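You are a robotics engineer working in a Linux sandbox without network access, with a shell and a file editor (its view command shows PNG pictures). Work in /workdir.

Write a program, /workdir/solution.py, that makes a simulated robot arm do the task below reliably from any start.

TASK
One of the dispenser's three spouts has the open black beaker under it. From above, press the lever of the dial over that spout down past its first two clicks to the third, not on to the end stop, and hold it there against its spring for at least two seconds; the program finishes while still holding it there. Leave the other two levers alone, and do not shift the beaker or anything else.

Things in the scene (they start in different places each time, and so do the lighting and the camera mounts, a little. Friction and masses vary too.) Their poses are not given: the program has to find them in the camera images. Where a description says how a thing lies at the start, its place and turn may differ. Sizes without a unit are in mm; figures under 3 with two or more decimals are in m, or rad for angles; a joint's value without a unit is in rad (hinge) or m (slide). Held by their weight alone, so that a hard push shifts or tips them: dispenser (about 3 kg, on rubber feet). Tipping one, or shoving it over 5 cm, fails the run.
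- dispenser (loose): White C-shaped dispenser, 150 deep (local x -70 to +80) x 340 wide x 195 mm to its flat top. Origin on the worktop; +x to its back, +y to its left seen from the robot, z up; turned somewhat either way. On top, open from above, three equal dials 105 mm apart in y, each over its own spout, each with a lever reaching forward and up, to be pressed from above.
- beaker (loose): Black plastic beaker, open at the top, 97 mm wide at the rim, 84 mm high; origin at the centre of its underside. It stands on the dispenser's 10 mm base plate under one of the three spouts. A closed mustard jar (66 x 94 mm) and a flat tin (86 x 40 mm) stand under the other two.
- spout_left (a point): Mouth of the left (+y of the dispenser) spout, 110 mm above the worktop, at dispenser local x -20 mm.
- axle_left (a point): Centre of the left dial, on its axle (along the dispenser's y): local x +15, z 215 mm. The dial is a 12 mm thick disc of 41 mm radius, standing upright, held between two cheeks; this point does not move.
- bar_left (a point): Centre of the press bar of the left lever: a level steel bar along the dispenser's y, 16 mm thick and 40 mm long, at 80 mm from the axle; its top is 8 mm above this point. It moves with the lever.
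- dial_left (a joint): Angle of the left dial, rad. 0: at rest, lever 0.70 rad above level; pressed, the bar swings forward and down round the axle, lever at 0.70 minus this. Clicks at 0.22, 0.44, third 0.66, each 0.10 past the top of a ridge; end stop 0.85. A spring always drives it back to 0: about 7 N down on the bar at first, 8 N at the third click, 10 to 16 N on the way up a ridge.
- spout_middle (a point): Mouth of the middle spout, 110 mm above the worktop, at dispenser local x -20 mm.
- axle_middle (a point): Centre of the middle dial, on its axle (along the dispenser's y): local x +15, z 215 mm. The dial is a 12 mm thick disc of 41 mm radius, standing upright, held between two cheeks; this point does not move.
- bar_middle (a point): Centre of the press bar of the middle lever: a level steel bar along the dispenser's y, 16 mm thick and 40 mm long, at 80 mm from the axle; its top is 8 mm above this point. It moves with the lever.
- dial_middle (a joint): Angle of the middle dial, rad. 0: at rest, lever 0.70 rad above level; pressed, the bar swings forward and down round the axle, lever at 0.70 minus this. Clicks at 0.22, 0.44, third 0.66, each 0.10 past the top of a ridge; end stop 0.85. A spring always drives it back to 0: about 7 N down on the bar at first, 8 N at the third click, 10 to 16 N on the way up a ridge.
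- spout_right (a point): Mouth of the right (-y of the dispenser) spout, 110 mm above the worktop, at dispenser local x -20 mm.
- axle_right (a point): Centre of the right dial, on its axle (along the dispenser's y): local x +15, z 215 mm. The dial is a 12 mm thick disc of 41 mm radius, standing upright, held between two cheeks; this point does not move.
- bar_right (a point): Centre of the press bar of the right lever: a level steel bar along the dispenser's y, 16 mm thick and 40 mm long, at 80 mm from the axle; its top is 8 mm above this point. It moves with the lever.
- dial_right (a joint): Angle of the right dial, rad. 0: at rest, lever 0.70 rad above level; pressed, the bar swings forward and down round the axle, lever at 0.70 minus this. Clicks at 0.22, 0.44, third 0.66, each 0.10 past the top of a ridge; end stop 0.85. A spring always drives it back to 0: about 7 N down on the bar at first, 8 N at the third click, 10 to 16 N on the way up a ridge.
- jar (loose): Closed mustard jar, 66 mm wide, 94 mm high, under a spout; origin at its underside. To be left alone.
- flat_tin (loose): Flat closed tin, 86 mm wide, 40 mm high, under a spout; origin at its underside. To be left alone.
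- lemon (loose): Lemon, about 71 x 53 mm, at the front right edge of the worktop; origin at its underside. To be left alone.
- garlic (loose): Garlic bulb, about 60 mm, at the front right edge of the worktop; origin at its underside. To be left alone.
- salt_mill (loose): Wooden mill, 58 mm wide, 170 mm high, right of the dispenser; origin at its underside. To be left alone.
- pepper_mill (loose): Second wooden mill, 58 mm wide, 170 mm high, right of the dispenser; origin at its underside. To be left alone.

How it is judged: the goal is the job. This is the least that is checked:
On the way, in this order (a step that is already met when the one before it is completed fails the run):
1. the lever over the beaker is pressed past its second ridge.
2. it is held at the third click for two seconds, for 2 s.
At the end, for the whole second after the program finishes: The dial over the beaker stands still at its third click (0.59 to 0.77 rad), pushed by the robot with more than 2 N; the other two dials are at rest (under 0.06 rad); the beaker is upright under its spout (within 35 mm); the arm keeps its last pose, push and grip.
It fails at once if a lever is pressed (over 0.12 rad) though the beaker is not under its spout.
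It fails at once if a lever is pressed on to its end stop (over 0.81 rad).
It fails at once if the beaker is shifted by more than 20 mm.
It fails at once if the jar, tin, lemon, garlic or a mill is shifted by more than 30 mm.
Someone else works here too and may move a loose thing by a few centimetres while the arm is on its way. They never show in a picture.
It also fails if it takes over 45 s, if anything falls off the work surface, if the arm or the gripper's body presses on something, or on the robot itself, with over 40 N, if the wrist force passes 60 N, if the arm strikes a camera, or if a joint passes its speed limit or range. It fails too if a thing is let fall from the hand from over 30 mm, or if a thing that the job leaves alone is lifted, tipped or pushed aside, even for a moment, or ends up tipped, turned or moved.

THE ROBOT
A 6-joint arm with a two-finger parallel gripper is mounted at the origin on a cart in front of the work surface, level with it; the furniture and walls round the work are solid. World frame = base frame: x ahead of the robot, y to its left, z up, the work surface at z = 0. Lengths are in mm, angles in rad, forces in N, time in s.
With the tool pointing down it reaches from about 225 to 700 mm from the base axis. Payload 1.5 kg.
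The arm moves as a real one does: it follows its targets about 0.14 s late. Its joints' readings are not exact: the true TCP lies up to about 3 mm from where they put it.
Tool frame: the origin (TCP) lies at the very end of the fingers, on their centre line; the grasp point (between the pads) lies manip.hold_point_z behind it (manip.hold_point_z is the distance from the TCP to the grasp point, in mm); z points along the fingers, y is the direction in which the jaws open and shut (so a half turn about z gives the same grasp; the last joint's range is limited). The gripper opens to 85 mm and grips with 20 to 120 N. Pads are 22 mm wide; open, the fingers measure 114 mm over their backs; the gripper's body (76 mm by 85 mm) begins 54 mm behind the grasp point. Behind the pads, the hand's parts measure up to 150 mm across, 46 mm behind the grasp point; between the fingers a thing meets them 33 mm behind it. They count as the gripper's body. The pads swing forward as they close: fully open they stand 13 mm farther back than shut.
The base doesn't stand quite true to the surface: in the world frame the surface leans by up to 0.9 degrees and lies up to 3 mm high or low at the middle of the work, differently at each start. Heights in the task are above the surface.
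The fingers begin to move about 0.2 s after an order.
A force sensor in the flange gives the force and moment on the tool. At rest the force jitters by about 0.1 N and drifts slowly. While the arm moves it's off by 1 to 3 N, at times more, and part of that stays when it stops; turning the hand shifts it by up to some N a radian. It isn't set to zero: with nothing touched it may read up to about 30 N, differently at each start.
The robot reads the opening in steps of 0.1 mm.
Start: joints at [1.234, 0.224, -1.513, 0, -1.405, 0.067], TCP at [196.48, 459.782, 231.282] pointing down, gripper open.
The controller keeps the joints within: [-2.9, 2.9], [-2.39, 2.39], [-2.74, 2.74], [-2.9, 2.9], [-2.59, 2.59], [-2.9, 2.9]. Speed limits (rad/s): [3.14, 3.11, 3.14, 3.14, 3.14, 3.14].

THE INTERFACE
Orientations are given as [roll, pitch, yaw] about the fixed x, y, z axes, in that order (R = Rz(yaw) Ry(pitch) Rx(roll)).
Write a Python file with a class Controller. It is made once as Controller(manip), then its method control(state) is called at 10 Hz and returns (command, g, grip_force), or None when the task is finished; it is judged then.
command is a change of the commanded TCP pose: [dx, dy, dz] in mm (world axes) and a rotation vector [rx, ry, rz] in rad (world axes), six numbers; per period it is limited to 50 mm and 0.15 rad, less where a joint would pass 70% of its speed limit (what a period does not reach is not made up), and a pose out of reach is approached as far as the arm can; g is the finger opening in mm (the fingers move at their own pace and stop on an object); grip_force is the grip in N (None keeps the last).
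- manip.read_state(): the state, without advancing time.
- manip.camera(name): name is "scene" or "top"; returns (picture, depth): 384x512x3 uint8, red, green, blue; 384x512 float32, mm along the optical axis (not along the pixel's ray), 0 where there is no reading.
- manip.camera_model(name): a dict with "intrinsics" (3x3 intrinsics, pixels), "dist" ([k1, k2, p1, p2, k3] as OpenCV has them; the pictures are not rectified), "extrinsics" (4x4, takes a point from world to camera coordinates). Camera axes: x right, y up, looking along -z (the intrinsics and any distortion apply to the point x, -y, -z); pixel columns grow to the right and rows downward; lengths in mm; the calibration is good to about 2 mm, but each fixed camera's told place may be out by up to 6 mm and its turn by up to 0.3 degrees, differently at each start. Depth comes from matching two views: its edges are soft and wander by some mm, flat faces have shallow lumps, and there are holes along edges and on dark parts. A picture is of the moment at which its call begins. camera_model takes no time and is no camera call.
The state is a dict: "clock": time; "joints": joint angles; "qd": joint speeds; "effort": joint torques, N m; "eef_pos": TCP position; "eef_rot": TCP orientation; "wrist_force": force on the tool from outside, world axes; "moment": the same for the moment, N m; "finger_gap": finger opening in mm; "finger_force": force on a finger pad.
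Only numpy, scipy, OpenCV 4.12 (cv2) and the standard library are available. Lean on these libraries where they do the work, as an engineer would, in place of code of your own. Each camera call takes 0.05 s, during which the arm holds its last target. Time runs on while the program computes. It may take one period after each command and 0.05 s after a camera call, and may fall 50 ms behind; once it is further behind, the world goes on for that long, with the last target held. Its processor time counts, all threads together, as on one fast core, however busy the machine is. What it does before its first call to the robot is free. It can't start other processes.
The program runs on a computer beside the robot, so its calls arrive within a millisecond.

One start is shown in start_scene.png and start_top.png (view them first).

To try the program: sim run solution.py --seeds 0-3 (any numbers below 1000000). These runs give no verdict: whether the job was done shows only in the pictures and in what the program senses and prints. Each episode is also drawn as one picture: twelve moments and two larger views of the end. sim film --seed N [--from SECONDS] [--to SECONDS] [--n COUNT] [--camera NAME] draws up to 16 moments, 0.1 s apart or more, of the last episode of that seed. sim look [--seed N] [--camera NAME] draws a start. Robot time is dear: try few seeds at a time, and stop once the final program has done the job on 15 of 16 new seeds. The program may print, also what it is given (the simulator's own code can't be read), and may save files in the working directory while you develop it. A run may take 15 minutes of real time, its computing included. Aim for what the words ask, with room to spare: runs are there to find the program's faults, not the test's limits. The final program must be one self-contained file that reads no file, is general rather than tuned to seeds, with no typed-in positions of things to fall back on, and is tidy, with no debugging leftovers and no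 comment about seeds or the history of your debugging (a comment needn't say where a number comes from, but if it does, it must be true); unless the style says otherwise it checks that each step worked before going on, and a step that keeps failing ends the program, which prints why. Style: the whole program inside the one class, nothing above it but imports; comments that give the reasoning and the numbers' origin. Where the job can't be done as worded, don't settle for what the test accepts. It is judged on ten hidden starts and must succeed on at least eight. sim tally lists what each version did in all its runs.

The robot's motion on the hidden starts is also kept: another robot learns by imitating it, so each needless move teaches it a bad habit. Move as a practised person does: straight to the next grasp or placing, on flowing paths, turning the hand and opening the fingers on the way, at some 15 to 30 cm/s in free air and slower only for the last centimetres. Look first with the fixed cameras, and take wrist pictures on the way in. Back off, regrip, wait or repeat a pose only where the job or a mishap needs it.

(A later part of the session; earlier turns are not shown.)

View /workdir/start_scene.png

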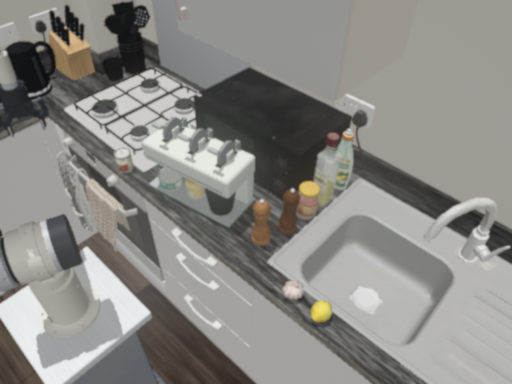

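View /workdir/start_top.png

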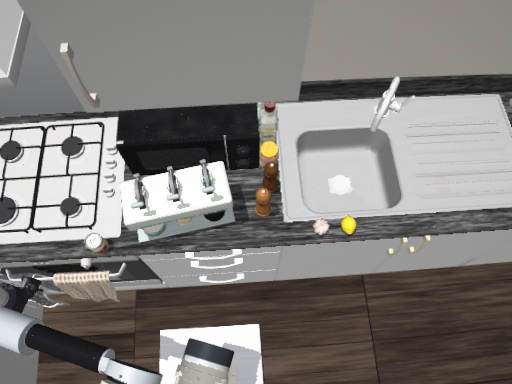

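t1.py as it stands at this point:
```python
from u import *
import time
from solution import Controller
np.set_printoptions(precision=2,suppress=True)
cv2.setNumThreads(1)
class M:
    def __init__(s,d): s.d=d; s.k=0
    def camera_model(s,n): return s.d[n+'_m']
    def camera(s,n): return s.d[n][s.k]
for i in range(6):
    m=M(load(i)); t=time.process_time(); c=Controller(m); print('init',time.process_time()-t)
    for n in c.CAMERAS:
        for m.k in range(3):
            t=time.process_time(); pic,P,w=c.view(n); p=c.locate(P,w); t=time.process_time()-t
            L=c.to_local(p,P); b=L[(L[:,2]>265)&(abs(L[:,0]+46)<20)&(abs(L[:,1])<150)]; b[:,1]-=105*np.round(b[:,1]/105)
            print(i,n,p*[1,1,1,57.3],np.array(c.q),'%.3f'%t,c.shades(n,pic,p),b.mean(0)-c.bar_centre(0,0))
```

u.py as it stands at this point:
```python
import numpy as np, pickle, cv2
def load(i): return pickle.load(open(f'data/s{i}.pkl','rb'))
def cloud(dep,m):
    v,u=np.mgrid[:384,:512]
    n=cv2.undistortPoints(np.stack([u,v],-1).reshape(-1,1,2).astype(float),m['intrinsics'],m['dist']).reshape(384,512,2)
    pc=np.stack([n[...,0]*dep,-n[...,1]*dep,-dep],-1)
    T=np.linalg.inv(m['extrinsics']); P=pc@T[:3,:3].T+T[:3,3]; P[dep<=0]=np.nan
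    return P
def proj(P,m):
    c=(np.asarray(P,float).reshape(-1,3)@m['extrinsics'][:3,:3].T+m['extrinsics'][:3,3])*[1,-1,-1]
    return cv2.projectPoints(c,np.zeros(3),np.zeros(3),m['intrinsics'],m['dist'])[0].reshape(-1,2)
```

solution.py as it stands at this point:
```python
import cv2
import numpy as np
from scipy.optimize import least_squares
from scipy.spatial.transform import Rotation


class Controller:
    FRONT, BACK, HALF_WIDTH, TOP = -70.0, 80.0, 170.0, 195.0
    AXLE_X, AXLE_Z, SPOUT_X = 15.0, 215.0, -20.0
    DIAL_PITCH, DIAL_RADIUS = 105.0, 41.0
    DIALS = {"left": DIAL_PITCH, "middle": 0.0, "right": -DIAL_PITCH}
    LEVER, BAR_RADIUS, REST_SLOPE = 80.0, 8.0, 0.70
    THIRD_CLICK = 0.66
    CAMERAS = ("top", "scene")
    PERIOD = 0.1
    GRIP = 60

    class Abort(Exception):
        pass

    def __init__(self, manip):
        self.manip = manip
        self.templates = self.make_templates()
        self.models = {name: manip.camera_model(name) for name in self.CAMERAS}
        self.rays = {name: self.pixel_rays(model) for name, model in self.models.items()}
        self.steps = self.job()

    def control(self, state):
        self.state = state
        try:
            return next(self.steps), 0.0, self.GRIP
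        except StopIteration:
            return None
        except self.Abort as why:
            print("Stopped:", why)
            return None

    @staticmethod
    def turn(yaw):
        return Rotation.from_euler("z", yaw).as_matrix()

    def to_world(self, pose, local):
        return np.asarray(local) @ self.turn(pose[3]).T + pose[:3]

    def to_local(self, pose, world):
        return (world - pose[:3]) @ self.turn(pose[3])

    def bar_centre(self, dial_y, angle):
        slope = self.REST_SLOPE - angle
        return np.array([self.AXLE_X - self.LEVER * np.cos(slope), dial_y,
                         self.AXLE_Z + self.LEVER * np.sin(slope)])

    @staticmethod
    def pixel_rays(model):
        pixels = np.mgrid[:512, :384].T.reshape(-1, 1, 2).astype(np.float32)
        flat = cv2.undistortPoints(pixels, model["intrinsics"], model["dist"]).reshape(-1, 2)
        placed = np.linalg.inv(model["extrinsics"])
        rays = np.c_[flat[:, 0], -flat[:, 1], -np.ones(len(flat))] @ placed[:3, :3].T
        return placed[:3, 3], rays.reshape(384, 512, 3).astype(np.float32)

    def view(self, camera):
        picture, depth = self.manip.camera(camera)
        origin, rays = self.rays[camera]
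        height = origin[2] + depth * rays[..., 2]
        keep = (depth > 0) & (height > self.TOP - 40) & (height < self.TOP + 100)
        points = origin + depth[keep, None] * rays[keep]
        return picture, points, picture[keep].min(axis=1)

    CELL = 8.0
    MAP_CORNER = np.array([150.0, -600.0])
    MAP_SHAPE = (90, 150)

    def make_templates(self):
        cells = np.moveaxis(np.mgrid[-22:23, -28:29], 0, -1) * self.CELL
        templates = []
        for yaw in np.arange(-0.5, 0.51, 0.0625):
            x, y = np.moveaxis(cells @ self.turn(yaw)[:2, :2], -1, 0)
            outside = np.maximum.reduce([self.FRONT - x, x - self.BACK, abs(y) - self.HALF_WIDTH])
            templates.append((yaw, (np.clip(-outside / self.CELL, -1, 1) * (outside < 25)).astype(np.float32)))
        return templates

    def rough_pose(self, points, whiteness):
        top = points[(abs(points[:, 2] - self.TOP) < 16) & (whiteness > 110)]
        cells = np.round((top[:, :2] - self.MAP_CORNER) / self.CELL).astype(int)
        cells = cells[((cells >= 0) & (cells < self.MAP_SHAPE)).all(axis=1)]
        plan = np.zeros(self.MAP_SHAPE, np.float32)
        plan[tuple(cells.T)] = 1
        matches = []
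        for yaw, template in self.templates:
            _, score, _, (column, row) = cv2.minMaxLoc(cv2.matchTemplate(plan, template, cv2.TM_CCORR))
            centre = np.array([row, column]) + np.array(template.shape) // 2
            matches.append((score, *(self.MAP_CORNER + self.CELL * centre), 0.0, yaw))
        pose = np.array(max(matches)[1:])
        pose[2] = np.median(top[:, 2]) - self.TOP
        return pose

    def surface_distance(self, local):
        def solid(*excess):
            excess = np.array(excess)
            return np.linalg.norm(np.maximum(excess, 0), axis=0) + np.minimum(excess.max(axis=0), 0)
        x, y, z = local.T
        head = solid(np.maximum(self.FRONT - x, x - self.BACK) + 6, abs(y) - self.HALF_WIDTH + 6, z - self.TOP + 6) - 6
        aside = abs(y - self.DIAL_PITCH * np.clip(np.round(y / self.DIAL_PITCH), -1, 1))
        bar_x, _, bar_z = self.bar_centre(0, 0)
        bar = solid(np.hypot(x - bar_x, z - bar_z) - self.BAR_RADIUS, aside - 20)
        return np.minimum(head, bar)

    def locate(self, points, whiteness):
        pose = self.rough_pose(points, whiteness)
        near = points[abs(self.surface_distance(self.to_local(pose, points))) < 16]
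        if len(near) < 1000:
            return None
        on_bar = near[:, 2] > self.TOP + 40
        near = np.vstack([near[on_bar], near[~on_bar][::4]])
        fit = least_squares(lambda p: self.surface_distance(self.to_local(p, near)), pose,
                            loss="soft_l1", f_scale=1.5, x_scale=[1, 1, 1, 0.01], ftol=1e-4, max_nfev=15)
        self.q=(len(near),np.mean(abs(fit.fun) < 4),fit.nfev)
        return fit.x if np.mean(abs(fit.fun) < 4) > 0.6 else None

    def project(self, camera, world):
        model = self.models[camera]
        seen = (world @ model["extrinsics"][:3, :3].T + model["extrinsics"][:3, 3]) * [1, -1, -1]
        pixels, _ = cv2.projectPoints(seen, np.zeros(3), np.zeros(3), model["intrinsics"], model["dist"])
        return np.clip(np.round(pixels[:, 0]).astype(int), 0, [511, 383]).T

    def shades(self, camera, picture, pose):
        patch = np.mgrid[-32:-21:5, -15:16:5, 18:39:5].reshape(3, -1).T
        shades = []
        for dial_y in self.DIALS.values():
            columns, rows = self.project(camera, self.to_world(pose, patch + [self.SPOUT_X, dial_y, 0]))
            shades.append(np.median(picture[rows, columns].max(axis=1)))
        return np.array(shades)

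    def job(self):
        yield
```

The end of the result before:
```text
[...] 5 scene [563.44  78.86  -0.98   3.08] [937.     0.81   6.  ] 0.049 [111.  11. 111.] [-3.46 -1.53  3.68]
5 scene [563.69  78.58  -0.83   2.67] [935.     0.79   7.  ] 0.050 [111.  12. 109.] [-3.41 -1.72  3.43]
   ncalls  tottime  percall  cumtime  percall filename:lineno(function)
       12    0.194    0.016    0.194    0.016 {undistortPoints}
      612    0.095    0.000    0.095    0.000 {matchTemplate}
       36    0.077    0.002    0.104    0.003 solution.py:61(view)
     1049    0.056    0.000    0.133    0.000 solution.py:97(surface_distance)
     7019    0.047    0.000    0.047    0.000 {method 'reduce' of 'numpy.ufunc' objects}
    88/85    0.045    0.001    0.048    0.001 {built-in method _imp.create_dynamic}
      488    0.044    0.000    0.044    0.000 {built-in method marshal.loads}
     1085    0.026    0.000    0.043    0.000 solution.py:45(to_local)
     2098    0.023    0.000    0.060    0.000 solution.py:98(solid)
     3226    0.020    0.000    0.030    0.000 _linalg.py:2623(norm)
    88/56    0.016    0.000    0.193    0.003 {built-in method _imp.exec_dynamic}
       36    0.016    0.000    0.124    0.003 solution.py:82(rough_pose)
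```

```bash
cd /workdir; python3 - <<'E'
s=open('solution.py').read()
s=s.replace("def surface_distance(self, local):","def surface_distance(self, local, with_discs=True):")
s=s.replace("        return np.minimum(head, bar)","""        disc = solid(np.hypot(x - self.AXLE_X, z - self.AXLE_Z) - self.DIAL_RADIUS, aside - 6)
        return np.minimum.reduce([head, bar, disc] if with_discs else [head, bar])""")
a=s.index("        on_bar ="); b=s.index("        self.q=")
s=s[:a]+"""        on_bar = near[:, 2] - pose[2] > self.AXLE_Z + self.DIAL_RADIUS
        near = np.vstack([near[on_bar], near[~on_bar][::5]])
        for with_discs in (False, True):
            fit = least_squares(lambda p: self.surface_distance(self.to_local(p, near), with_discs), pose,
                                loss="soft_l1", f_scale=1.5, x_scale=[1, 1, 1, 0.01], ftol=1e-3, max_nfev=10)
            pose = fit.x
"""+s[b:]
s=s.replace("return (world - pose[:3]) @ self.turn(pose[3])",'return np.einsum("...i,ij", world - pose[:3], self.turn(pose[3]))')
open('solution.py','w').write(s)
s=s[:s.index("    def job")]+'''
    def tip(self, y, a):
        return self.bar_centre(y,a)+[self.BAR_RADIUS*(0.33-a),0,self.BAR_RADIUS]
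    def go(self,p,yaw=None):
        yaw=self.yaw if yaw is None else yaw
        c=np.r_[p-self.cmd,0,0,yaw-self.yaw]; self.cmd=p.copy(); self.yaw=yaw; return c
    def job(self):
        import pickle,time
        np.set_printoptions(precision=1,suppress=True,linewidth=200)
        self.cmd=self.state['eef_pos'].copy(); self.yaw=y0=self.state['eef_rot'][2]
        P={};sh=0
        for n in self.CAMERAS:
            pic,p,w=self.view(n); P[n]=self.locate(p,w); sh=sh+self.shades(n,pic,P[n])
        y=[105,0,-105][np.argmin(sh)]; print(P,y)
        p0=self.cmd.copy(); N=20
        d=np.array([-0.64,0,-0.77])
        for k in range(N+6):
            n=self.CAMERAS[k%2]; pic,p,w=self.view(n); q=self.locate(p,w)
            print('%.2f'%self.state['clock'],self.state['eef_pos'],n,None if q is None else q*[1,1,1,57.3],np.array(self.q),round(self.state['finger_gap']))
            if q is not None: P[n]=q
            pose=(P['top']+P['scene'])/2
            t=min(1,(k+1)/N); u=t*t*(3-2*t)
            p3=self.to_world(pose,self.tip(y,0)-25*d); p2=p3+[0,0,70]; p1=p0+(p3-p0)*.3+[0,0,70]
            yield self.go((1-u)**3*p0+3*u*(1-u)**2*p1+3*u*u*(1-u)*p2+u**3*p3,y0+(pose[3]-y0)*u)
        R=self.turn(pose[3]); f0=self.state['wrist_force'].copy(); m0=self.state['moment'].copy()
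        D={n+'_m':self.models[n] for n in self.CAMERAS}; D.update({n:[self.manip.camera(n)] for n in self.CAMERAS}); D['state']=[self.state]; D['P']=P
        def log(a=0):
            f=(self.state['wrist_force']-f0)@R
            print('%.2f a%.2f'%(self.state['clock'],a),self.to_local(pose,self.cmd)-self.tip(y,0),self.to_local(pose,self.state['eef_pos'])-self.tip(y,0),'F',f,'M',(self.state['moment']-m0)@R*100)
            return f
        for k in range(20):
            if log()[2]>3: break
            yield self.go(self.cmd+R@d*2)
        off=self.to_local(pose,self.state['eef_pos'])-self.tip(y,0.012)
        for a in list(np.arange(0.075,0.68,0.025))+[0.675]*8:
            yield self.go(self.to_world(pose,self.tip(y,a)+off))
            if np.linalg.norm(log(a))>28: break
        for n in self.CAMERAS: D[n].append(self.manip.camera(n))
        D['state'].append(self.state)
        pickle.dump(D,open('data/e%d.pkl'%(self.models['top']['extrinsics'][2,3]*-10),'wb'))
'''
open('exp.py','w').write(s)
E
python3 t1.py | cut -c1-110| head -14; sim run exp.py --seeds 0-1; ls pics data
```

```text
init 0.09757201000000004
0 top [541.64  76.3   10.76   6.15] [1185.      0.78    5.  ] 0.078 [148.  22. 142.] [-1.41 -3.71  4.83]
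0 top [542.15  74.97  10.93   5.79] [1177.      0.78    5.  ] 0.078 [147.  23. 142.] [-1.72 -2.42  4.59]
0 top [542.17  75.38  10.85   5.82] [1199.      0.79    5.  ] 0.079 [148.  23. 143.] [-2.11 -1.99  4.92]
0 scene [537.17  75.93   7.68   6.4 ] [985.     0.83   4.  ] 0.094 [141.  59. 122.] [-0.37 -2.61  4.32]
0 scene [537.24  75.72   7.6    6.47] [980.     0.81   4.  ] 0.070 [141.  59. 123.] [-0.17 -1.84  4.05]
0 scene [536.76  75.42   7.6    6.04] [985.     0.84   4.  ] 0.024 [141.  59. 120.] [-0.42 -2.5   4.21]
init 0.10672641999999999
1 top [552.76  14.59  -0.91  -1.97] [1150.      0.77    8.  ] 0.094 [ 19. 149. 140.] [-0.15 -0.49  5.15]
1 top [553.01  14.48  -0.99  -1.8 ] [1158.      0.78    5.  ] 0.077 [ 18. 148. 141.] [-1.02  0.07  5.58]
1 top [553.48  14.06  -1.24  -1.55] [1151.      0.77    6.  ] 0.079 [ 18. 149. 147.] [-0.94  0.81  4.99]
1 scene [558.1    7.76  -1.6   -1.77] [999.     0.87   4.  ] 0.079 [ 23. 141. 150.] [-1.57 -2.11  4.2 ]
1 scene [558.22   7.71  -1.18  -1.83] [1008.      0.86    4.  ] 0.069 [ 23. 142. 150.] [-0.78 -1.68  4.07]
1 scene [558.72   7.23  -1.16  -2.29] [1008.      0.86    4.  ] 0.019 [ 23. 142. 150.] [-1.69 -2.85  4.42]
seed 0: ran (10.8 s)
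  peaks (forces smoothed over 0.04 s; joint_speed as a share of its limit): {'wrist_N': 12.31, 'joint_speed': 0.26}
  printed:
    {'top': array([542. ,  75.9,  10.8,   0.1]), 'scene': array([537.2,  75.7,   7.6,   0.1])} 0
    0.00 [196.4 459.5 230.7] top [541.7  75.2  10.7   6. ] [1208.     0.8    5. ] 85
    0.25 [196.4 459.5 230.7] scene [538.3  75.1   7.7   6.5] [997.    0.8   4. ] 85
    0.40 [198.  458.5 231.9] top [541.8  75.3  11.1   6.2] [1188.     0.8    5. ] 80
    0.55 [205.  451.8 240. ] scene [536.9  75.2   7.2   6.5] [970.    0.8   4. ] 59
    0.70 [215.5 438.5 248.8] top [541.9  74.5  10.7   5.9] [1193.     0.8    5. ] 36
    0.85 [230.  419.8 258.8] scene [537.   76.    7.9   6.5] [986.    0.8   4. ] 12
    1.00 [248.9 396.8 271.1] top [542.2  72.6  10.8   6.3] [1196.     0.8    3. ] 0
    1.15 [271.9 368.8 284.3] scene [537.   75.8   7.7   6.6] [993.    0.8   4. ] 0
    1.30 [297.9 335.4 296.2] top [542.3  74.2  11.    6.2] [1185.     0.8    5. ] 0
    1.45 [325.6 298.2 305.7] scene [537.3  75.6   7.1   6.4] [990.    0.8   4. ] 0
    1.60 [356.1 261.3 317.2] top [542.7  72.4  11.    6.4] [1194.     0.8    3. ] 0
    1.75 [386.2 223.8 328.5] scene [537.4  75.2   7.4   6.6] [998.    0.8   4. ] 0
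    1.90 [415.2 187.6 334.2] top [541.8  73.4  10.6   6.1] [1071.     0.8    7. ] 0
    2.05 [441.3 155.2 337.1] scene [537.   76.    7.7   6.7] [987.    0.8   4. ] 0
    2.20 [463.2 127.9 336.9] top [543.9  56.3  10.3   6.5] [760.    0.8   7. ] 0
    2.35 [480.3 105.4 334.3] scene [537.3  75.2   7.6   6.7] [987.    0.8   4. ] 0
    2.50 [492.2  83.2 329.3] top [550.9 -12.7  10.4   5.7] [632.    0.8   4. ] 0
    2.65 [503.8  68.6 322.4] scene [537.1  75.1   7.8   6.3] [981.    0.8   4. ] 0
    2.80 [511.8  37.9 316.2] top [541.3  76.6  10.7   5.8] [679.    0.8   6. ] 0
    2.95 [516.5  33.3 312.8] scene [537.5  75.3   7.6   6.5] [990.    0.8   4. ] 0
    3.10 [514.1  62.8 308.6] top [551.  -15.   10.    5.9] [576.    0.8   3. ] 0
    3.25 [513.6  67.2 305.9] scene [536.9  75.1   7.4   6.3] [977.    0.8   4. ] 0
    3.40 [516.7  36.4 304.7] top [542.2  77.7  10.5   5.9] [682.    0.8   4. ] 0
    3.55 [516.6  32.1 303.8] scene [537.4  75.1   7.8   6.6] [997.    0.8   4. ] 0
    3.70 [513.7  63.7 303.7] top [547.2  26.4  10.4   4.8] [474.    0.8   4. ] 0
    3.85 [512.8  70.1 303.5] scene [537.2  75.6   7.9   6.6] [994.    0.9   4. ] 0
    4.00 a0.00 [16.  -0.  19.2] [16.6  5.3 19.8] F [0. 0. 0.] M [0. 0. 0.]
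    4.20 a0.00 [14.7 -0.  17.7] [16.3  0.7 19.4] F [ 1.3 -0.1  0.7] M [ 4.8 -1.3  0.5]
    4.30 a0.00 [13.4 -0.  16.2] [15.3  0.6 16.7] F [ 1.3 -0.3  0.3] M [ 3.  -2.8  0.3]
    4.40 a0.00 [12.2 -0.  14.6] [14.   0.5 14.1] F [ 0.3  0.  -0.2] M [ 1.2 -2.   1.5]
    4.50 a0.00 [10.9 -0.  13.1] [12.7  0.4 13.5] F [ 1.2 -0.2  0.2] M [ 2.9 -1.2  0.1]
    4.60 a0.00 [ 9.6 -0.  11.5] [11.4  0.4 13.1] F [ 1.2 -0.   0.3] M [ 3.2 -0.4  0.3]
    4.70 a0.00 [ 8.3  0.  10. ] [10.1  0.3 12.1] F [ 0.7 -0.3  0.6] M [ 3.4 -2.   1.3]
    4.80 a0.00 [7.  0.  8.5] [ 8.8  0.2 10.8] F [ 0.8 -0.2 -0.1] M [ 4.2 -0.6 -0.2]
    4.90 a0.00 [5.8 0.  6.9] [7.5 0.1 9.3] F [ 1.2 -0.3  0.3] M [ 2.7 -1.5 -0.5]
    5.00 a0.00 [4.5 0.  5.4] [6.3 0.  7.9] F [ 1.  -0.4  0.2] M [ 2.6 -0.3  0.1]
    5.10 a0.00 [3.2 0.  3.8] [ 5.  -0.   6.4] F [ 0.5 -0.1 -0.1] M [ 3.5 -0.6 -0.7]
    5.20 a0.00 [1.9 0.  2.3] [ 3.7 -0.1  4.8] F [ 0.6 -0.8  0.1] M [2.9 1.6 0.5]
    5.30 a0.00 [0.6 0.  0.8] [ 2.4 -0.2  3.3] F [ 1.4 -0.3  0. ] M [ 3.6 -1.4  0.6]
    5.40 a0.00 [-0.6  0.  -0.8] [ 1.2 -0.3  1.8] F [ 0.8  0.3 -0.2] M [ 3.1 -1.8  0.5]
    5.50 a0.00 [-1.9  0.  -2.3] [-0.1 -0.3  0.2] F [ 0.6 -0.5  0.1] M [ 2.2 -1.4  0.1]
    5.60 a0.00 [-3.2  0.  -3.9] [-1.4 -0.4 -1.3] F [ 0.7 -0.2  0.5] M [ 3.5 -1.3 -0.1]
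    5.70 a0.00 [-4.5  0.  -5.4] [-2.7 -0.5 -2.8] F [ 0.9 -0.5  0.4] M [ 2.1 -0.5  0.2]
    5.80 a0.00 [-5.8  0.  -6.9] [-4.  -0.6 -4.4] F [ 1.2 -0.1  0.3] M [ 4.8 -1.1  0.9]
    5.90 a0.00 [-7.   0.  -8.5] [-5.3 -0.6 -5.9] F [ 1.1 -0.8  0.7] M [ 2.5 -1.3  0.4]
    6.00 a0.00 [ -8.3   0.  -10. ] [-6.5 -0.7 -7.5] F [1.7 0.1 0.7] M [ 4.1 -1.7  0.8]
    6.20 a0.07 [-11.4  -0.6 -13. ] [ -8.9  -0.4 -10.4] F [ 2.5 -1.4  2.8] M [-17.  -26.8  -1.9]
    6.30 a0.10 [-12.7  -0.6 -14.6] [ -9.7  -0.4 -11.2] F [ 3.8 -1.7  4.4] M [-15.6 -61.7  -4.5]
    6.40 a0.12 [-14.1  -0.6 -16.3] [-11.2  -0.5 -12.8] F [ 5.  -1.   4.8] M [ -4.7 -80.4  -5. ]
    6.50 a0.15 [-15.3  -0.6 -18. ] [-12.4  -0.6 -14.3] F [ 5.3 -0.4  7.7] M [  6.2 -94.   -4.1]
    6.60 a0.18 [-16.5  -0.6 -19.7] [-13.4  -0.6 -15.6] F [ 5.4 -0.8  7.2] M [  3.8 -90.7  -4.7]
    6.70 a0.20 [-17.7  -0.6 -21.4] [-15.   -0.5 -17.6] F [ 5.9 -1.   6.4] M [ -7.  -84.4  -3.6]
    6.80 a0.23 [-18.9  -0.6 -23.2] [-16.5  -0.5 -19.6] F [ 4.2 -1.3  5.9] M [-12.3 -72.9  -4.4]
    6.90 a0.25 [-20.   -0.6 -25. ] [-17.8  -0.5 -21.5] F [ 3.6 -0.9  6. ] M [ -8.3 -60.7  -3. ]
    7.00 a0.28 [-21.   -0.6 -26.8] [-19.2  -0.5 -23.6] F [ 3.9 -1.2  5. ] M [-16.6 -60.9  -2.5]
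    7.10 a0.30 [-22.   -0.6 -28.6] [-20.4  -0.5 -25.5] F [ 3.9 -1.   6.1] M [-14.  -60.   -2.4]
    7.20 a0.33 [-23.   -0.6 -30.5] [-21.4  -0.5 -27.2] F [ 3.7 -1.   6.1] M [-12.4 -55.5  -3.9]
    7.30 a0.35 [-23.9  -0.6 -32.4] [-22.2  -0.5 -28.8] F [ 4.  -1.6  8.5] M [-14.  -61.8  -3.4]
    7.40 a0.38 [-24.7  -0.6 -34.3] [-22.8  -0.5 -30.2] F [ 3.8 -1.6 11.8] M [-12.2 -60.9  -4.5]
    7.50 a0.40 [-25.5  -0.6 -36.2] [-23.7  -0.5 -31.9] F [ 3.8 -1.5 10.5] M [-10.7 -57.1  -3.5]
    7.60 a0.43 [-26.3  -0.6 -38.1] [-24.8  -0.5 -34.2] F [ 3.6 -1.3  8.5] M [-12.1 -51.4  -3. ]
    7.70 a0.45 [-27.   -0.6 -40. ] [-25.8  -0.5 -36.3] F [ 3.1 -1.1  7.6] M [-14.1 -42.6  -2.4]
    7.80 a0.48 [-27.7  -0.6 -42. ] [-26.6  -0.5 -38.3] F [ 3.3 -0.8  6.9] M [-10.6 -40.1  -1.8]
    7.90 a0.50 [-28.3  -0.6 -43.9] [-27.4  -0.5 -40.3] F [ 2.8 -0.7  7.2] M [-10.4 -38.   -2. ]
    8.00 a0.53 [-28.9  -0.6 -45.9] [-28.   -0.5 -42.3] F [ 2.2 -1.3  7.7] M [ -9.5 -36.9  -1.5]
    8.10 a0.55 [-29.4  -0.6 -47.8] [-28.6  -0.4 -44.2] F [ 2.7 -0.9  8.1] M [ -9.9 -32.6  -1.4]
    8.20 a0.58 [-29.9  -0.6 -49.8] [-29.1  -0.4 -46. ] F [ 1.9 -1.1 10.2] M [ -5.4 -27.7  -1.3]
    8.30 a0.60 [-30.3  -0.6 -51.8] [-29.5  -0.4 -47.5] F [ 1.6 -1.4 12.9] M [ -3.8 -18.9  -1. ]
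    8.40 a0.63 [-30.7  -0.6 -53.8] [-29.9  -0.4 -49.3] F [ 1.1 -1.4 12.1] M [ -2.6 -16.5  -0.3]
    8.50 a0.65 [-31.   -0.6 -55.8] [-30.5  -0.4 -51.6] F [ 2.  -0.8  9.8] M [ -2.3 -23.5  -0.1]
    8.60 a0.68 [-31.3  -0.6 -57.8] [-30.9  -0.4 -53.7] F [ 1.7 -1.4  8.8] M [ -3.6 -19.7  -1.2]
    8.70 a0.68 [-31.3  -0.6 -57.8] [-31.2  -0.4 -55.5] F [ 1.6 -1.1  8.5] M [  0.4 -21.8   0. ]
    8.80 a0.68 [-31.3  -0.6 -57.8] [-31.3  -0.4 -56.1] F [ 1.9 -0.9  8.4] M [ -0.7 -22.3  -1.3]
    8.90 a0.68 [-31.3  -0.6 -57.8] [-31.3  -0.4 -56.2] F [ 1.5 -0.8  8.3] M [ -1.3 -21.7   0.6]
    9.00 a0.68 [-31.3  -0.6 -57.8] [-31.3  -0.4 -56.3] F [ 1.6 -0.8  8.4] M [ -1.1 -20.8  -0.6]
    9.10 a0.68 [-31.3  -0.6 -57.8] [-31.3  -0.4 -56.3] F [ 1.6 -0.7  8.5] M [ -0.8 -19.6  -1.1]
    9.20 a0.68 [-31.3  -0.6 -57.8] [-31.3  -0.4 -56.3] F [ 1.6 -0.9  8.4] M [ -2.1 -20.    0.2]
    9.30 a0.68 [-31.3  -0.6 -57.8] [-31.3  -0.4 -56.3] F [ 1.6 -0.9  8.5] M [ -1.5 -19.    0.4]
    9.40 a0.68 [-31.3  -0.6 -57.8] [-31.3  -0.4 -56.3] F [ 1.8 -1.   8.4] M [ -1.9 -18.7  -0.9]
seed 1: ran (10.15 s, 0.05 s of it while the program computed)
  peaks (forces smoothed over 0.04 s; joint_speed as a share of its limit): {'wrist_N': 13.87, 'joint_speed': 0.24}
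  printed:
    {'top': array([553. ,  14.7,  -1. ,  -0. ]), 'scene': array([558.6,   7.2,  -1.2,  -0. ])} 105
    0.05 [196.4 459.5 230.7] top [553.8  15.9  -0.9  -2.1] [1149.     0.8    4. ] 85
    0.30 [196.4 459.5 230.7] scene [558.8   8.   -1.3  -1.6] [1005.     0.9    4. ] 85
    0.45 [198.1 458.5 231.4] top [553.2  14.4  -1.2  -2.1] [1140.     0.8    5. ] 80
    0.60 [205.  451.7 238.1] scene [558.6   7.7  -1.3  -2.1] [1007.     0.9    4. ] 59
    0.75 [216.6 440.9 247.7] top [552.8  15.1  -1.2  -2.1] [1156.     0.8    4. ] 36
    0.90 [232.5 425.5 258.9] scene [559.2   7.7  -1.1  -2.3] [1002.     0.9    4. ] 12
    1.05 [252.6 405.  270.4] top [552.7  13.7  -1.3  -2. ] [1166.     0.8    3. ] 0
    1.20 [276.2 378.8 280.8] scene [557.8   7.8  -1.4  -2. ] [1007.     0.9    4. ] 0
    1.35 [303.6 349.2 291.5] top [553.4  14.6  -1.4  -2. ] [1164.     0.8    5. ] 0
    1.50 [334.3 317.9 302.9] scene [558.9   7.4  -1.2  -1.9] [1006.     0.9    4. ] 0
    1.65 [366.4 284.7 315.7] top [552.8  13.1  -1.   -1.8] [1166.     0.8    6. ] 0
    1.80 [398.9 251.5 323.8] scene [558.9   7.9  -1.3  -2.1] [999.    0.8   4. ] 0
    1.95 [429.4 219.5 328.6] top [553.   13.6  -1.   -2.1] [1157.     0.8    3. ] 0
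    2.10 [457.2 191.  330.6] scene [558.3   7.2  -1.1  -1.7] [1006.     0.8    4. ] 0
    2.25 [481.1 166.8 329.8] top [552.8  13.6  -1.2  -2.1] [1146.     0.8    5. ] 0
    2.40 [499.3 147.1 326.4] scene [558.7   7.5  -1.2  -2.2] [1004.     0.8    4. ] 0
    2.55 [512.  133.  319.5] top [553.3  15.   -1.4  -1.5] [1092.     0.8    4. ] 0
    2.70 [522.3 124.5 312.1] scene [559.1   7.8  -1.1  -2.1] [998.    0.9   4. ] 0
    2.85 [528.6 120.4 306.1] top [552.9  15.   -1.2  -1.4] [1091.     0.8    3. ] 0
    3.00 [532.6 118.9 302.3] scene [558.6   7.7  -1.   -2.3] [1016.     0.9    4. ] 0
    3.15 [532.1 117.9 296.5] top [552.6  13.9  -0.9  -1.6] [1086.     0.8    3. ] 0
    3.30 [531.9 117.6 294.1] scene [558.8   7.1  -1.2  -2.1] [1006.     0.9    4. ] 0
    3.45 [531.9 117.1 293.7] top [553.1  14.8  -1.4  -1.6] [1074.     0.8    5. ] 0
    3.60 [531.7 116.8 293.2] scene [558.6   7.2  -1.2  -1.8] [1008.     0.9    4. ] 0
    3.75 [531.8 116.8 293.2] top [553.1  15.   -1.   -1.7] [1065.     0.8    4. ] 0
    3.90 [531.9 116.8 293.2] scene [558.5   7.7  -1.2  -1.9] [1005.     0.8    4. ] 0
    4.05 a0.00 [16.   0.  19.3] [16.4 -0.3 19.8] F [0. 0. 0.] M [0. 0. 0.]
    4.25 a0.00 [14.7  0.  17.7] [16.2 -0.4 19.4] F [ 0.2 -0.4  0.1] M [ 0.  -2.  -0.8]
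    4.35 a0.00 [13.4  0.  16.2] [15.4 -0.6 17. ] F [ 0.  -0.2  0.7] M [ 0.  -0.3 -1.2]
    4.45 a0.00 [12.2  0.  14.6] [14.2 -1.  13.8] F [ 0.  -0.8  0.2] M [-0.7 -1.2 -1.5]
    4.55 a0.00 [10.9  0.  13.1] [13.  -1.4 13. ] F [ 0.7 -0.6  0.3] M [-1.3 -1.9 -1.3]
    4.65 a0.00 [ 9.6  0.  11.6] [11.7 -1.  12.8] F [ 0.6 -1.2  0.6] M [-0.3 -1.7 -2.5]
    4.75 a0.00 [ 8.3  0.  10. ] [10.3 -0.5 12. ] F [ 0.5 -0.2  0.5] M [-0.4 -1.3 -0.9]
    4.85 a0.00 [7.  0.  8.5] [ 8.9 -0.1 10.7] F [ 0.8 -0.5  0.7] M [ 0.5 -0.4 -2. ]
    4.95 a0.00 [5.8 0.  6.9] [7.6 0.1 9.3] F [ 0.1 -1.2  0.2] M [ 0.5 -0.1 -0.9]
    5.05 a0.00 [4.5 0.  5.4] [6.3 0.2 7.8] F [-0.1 -0.6  0.4] M [-1.  -0.3 -1.5]
    5.15 a0.00 [3.2 0.  3.8] [5.  0.3 6.3] F [ 0.5 -0.5  0.9] M [-1.  -1.3 -0.7]
    5.25 a0.00 [1.9 0.  2.3] [3.7 0.3 4.8] F [ 0.2  0.  -0.2] M [-0.4 -0.3  1. ]
    5.35 a0.00 [0.6 0.  0.8] [2.4 0.3 3.3] F [ 0.2 -0.9  0.4] M [ 0.2 -1.3 -2.3]
    5.45 a0.00 [-0.6  0.  -0.8] [1.7 0.4 2.4] F [ 1.8 -1.5  5.6] M [-12.5 -29.7  -3.2]
    5.55 a0.07 [-1.9  0.4 -1.6] [0.6 0.4 1.4] F [ 2.9 -1.3  5.4] M [-13.3 -41.8  -0.5]
    5.65 a0.10 [-3.3  0.4 -3.2] [-0.6  0.4  0.1] F [ 3.3 -1.7  6.8] M [-22.8 -60.8  -0.4]
    5.75 a0.12 [-4.6  0.4 -4.9] [-1.5  0.4 -0.9] F [ 4.1 -1.1  8.2] M [-22.6 -73.1  -1.9]
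    5.85 a0.15 [-5.8  0.4 -6.6] [-2.8  0.4 -2.4] F [ 3.5 -1.5  7.4] M [-17.9 -64.7  -1.3]
    5.95 a0.18 [-7.1  0.4 -8.3] [-4.4  0.4 -4.4] F [ 2.  -0.9  6.9] M [-13.1 -47.3  -1. ]
    6.05 a0.20 [ -8.3   0.4 -10. ] [-5.9  0.4 -6.3] F [ 2.2 -1.4  7.1] M [-13. -31.  -1.]
    6.15 a0.23 [ -9.4   0.4 -11.8] [-7.2  0.4 -8.1] F [ 1.6 -1.   5.7] M [-15.  -26.1  -1.2]
    6.25 a0.25 [-10.5   0.4 -13.6] [ -8.5   0.4 -10. ] F [ 1.  -0.2  6.3] M [ -8.1 -19.7  -1. ]
    6.35 a0.28 [-11.5   0.4 -15.4] [ -9.6   0.4 -11.7] F [ 0.6 -1.2  6.3] M [-11.2 -17.2  -2. ]
    6.45 a0.30 [-12.5   0.4 -17.2] [-10.7   0.4 -13.3] F [ 1.2 -1.   6.8] M [-11.7 -16.8  -0.5]
    6.55 a0.33 [-13.5   0.4 -19.1] [-11.6   0.4 -14.9] F [ 1.4 -0.7 10. ] M [-13.8 -18.   -0.5]
    6.65 a0.35 [-14.4   0.4 -21. ] [-12.3   0.4 -16.1] F [ 1.3 -1.5 10.7] M [-19.9 -16.4  -0.2]
    6.75 a0.38 [-15.3   0.4 -22.8] [-13.4   0.4 -18.1] F [ 0.9 -1.3  9.8] M [-14.9  -8.1  -2. ]
    6.85 a0.40 [-16.1   0.4 -24.8] [-14.5   0.4 -20.4] F [ 0.1 -0.3  8.6] M [-7.6  1.7  0.1]
    6.95 a0.43 [-16.8   0.4 -26.7] [-15.5   0.4 -22.5] F [-0.7 -0.3  8.4] M [-4.  10.3 -0.9]
    7.05 a0.45 [-17.6   0.4 -28.6] [-16.4   0.4 -24.5] F [ 0.2 -1.3  7.4] M [-12.3  15.8  -0.2]
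    7.15 a0.48 [-18.2   0.4 -30.5] [-17.2   0.4 -26.5] F [-1. -0.  8.] M [-0.2 18.  -2.5]
    7.25 a0.50 [-18.9   0.4 -32.5] [-17.9   0.4 -28.4] F [-1.3 -1.1  8.5] M [-7.2 21.5 -0.8]
    7.35 a0.53 [-19.4   0.4 -34.5] [-18.6   0.4 -30.2] F [-1.9 -1.4  9.4] M [-6.  25.7 -1.3]
    7.45 a0.55 [-19.9   0.4 -36.4] [-19.1   0.4 -31.8] F [-1.8 -1.  12.7] M [-10.4  36.7  -1.2]
    7.55 a0.58 [-20.4   0.4 -38.4] [-19.6   0.4 -33.2] F [-2.5 -1.6 11.9] M [-14.1  43.3  -0.6]
    7.65 a0.60 [-20.8   0.4 -40.4] [-20.3   0.4 -35.5] F [-2.  -1.6 10.2] M [-8.6 43.  -0.9]
    7.75 a0.63 [-21.2   0.4 -42.4] [-20.9   0.4 -37.9] F [-2.2 -1.3 10.4] M [-1.4 43.9 -2.1]
    7.85 a0.65 [-21.5   0.4 -44.4] [-21.4   0.4 -40.1] F [-2.9 -0.   9.5] M [ 0.8 50.  -0.8]
    7.95 a0.68 [-21.8   0.4 -46.4] [-21.8   0.4 -42.1] F [-2.  -1.2  9.2] M [-7.9 51.4 -1.9]
    8.05 a0.68 [-21.8   0.4 -46.4] [-22.1   0.4 -44. ] F [-2.7  0.2  8.1] M [ 5.  46.6 -2. ]
    8.15 a0.68 [-21.8   0.4 -46.4] [-22.2   0.4 -44.6] F [-2.3 -0.5  8.9] M [-1.4 47.  -0.5]
    8.25 a0.68 [-21.8   0.4 -46.4] [-22.2   0.4 -44.7] F [-2.5 -0.6  8.8] M [-1.9 50.4 -1.1]
    8.35 a0.68 [-21.8   0.4 -46.4] [-22.2   0.4 -44.8] F [-2.5 -0.6  8.9] M [-1.  51.3 -1.1]
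    8.45 a0.68 [-21.8   0.4 -46.4] [-22.2   0.4 -44.8] F [-2.4 -0.5  8.8] M [-1.9 51.6 -2. ]
    8.55 a0.68 [-21.8   0.4 -46.4] [-22.2   0.4 -44.8] F [-2.4 -0.4  9.1] M [-0.8 50.3 -0.7]
    8.65 a0.68 [-21.8   0.4 -46.4] [-22.2   0.4 -44.8] F [-2.5 -0.5  8.8] M [-2.  51.9 -0.8]
    8.75 a0.68 [-21.8   0.4 -46.4] [-22.2   0.4 -44.8] F [-2.4 -0.6  9. ] M [-1.2 49.7 -1.3]
seed 0 drawn, picture: /workdir/pics/film_8_0.png
seed 1 drawn, picture: /workdir/pics/film_8_1.png
2 run
data:
e12338.pkl
e12440.pkl
s0.pkl
s1.pkl
s2.pkl
s3.pkl
s4.pkl
s5.pkl

pics:
film_8_0.png
film_8_1.png
```

View /workdir/pics/film_8_0.png

```bash
cd /workdir; cat > v3.py <<'E'
from u import *
import sys
rows=[]
for f in sys.argv[1:]:
  d=pickle.load(open(f,'rb'))
  for k in (0,-1):
    r=[]
    for n in ('top','scene'):
        x,y=(proj(d['P']['scene'][:3]+[0,0,220],d[n+'_m'])[0]-[80,60]).astype(int)
        im,dep=d[n][k]; P=cloud(dep,d[n+'_m'])
        z=cv2.applyColorMap(np.clip(np.nan_to_num(P[...,2]-150)/250*255,0,255).astype('u1'),cv2.COLORMAP_TURBO); z[dep<=0]=0
        for a in (im[...,::-1],z):
            a=cv2.resize(a[y:y+120,x:x+160],None,fx=3.5,fy=3.5,interpolation=cv2.INTER_CUBIC); 
            cv2.circle(a,tuple(((proj(d['state'][k]['eef_pos'],d[n+'_m'])[0]-[x,y]+.5)*3.5).astype(int).tolist()),2,(0,0,255),-1); r.append(a)
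    rows.append(np.hstack(r))
cv2.imwrite('a.png',np.vstack(rows))
E
python3 v3.py data/e*
```

View /workdir/a.png

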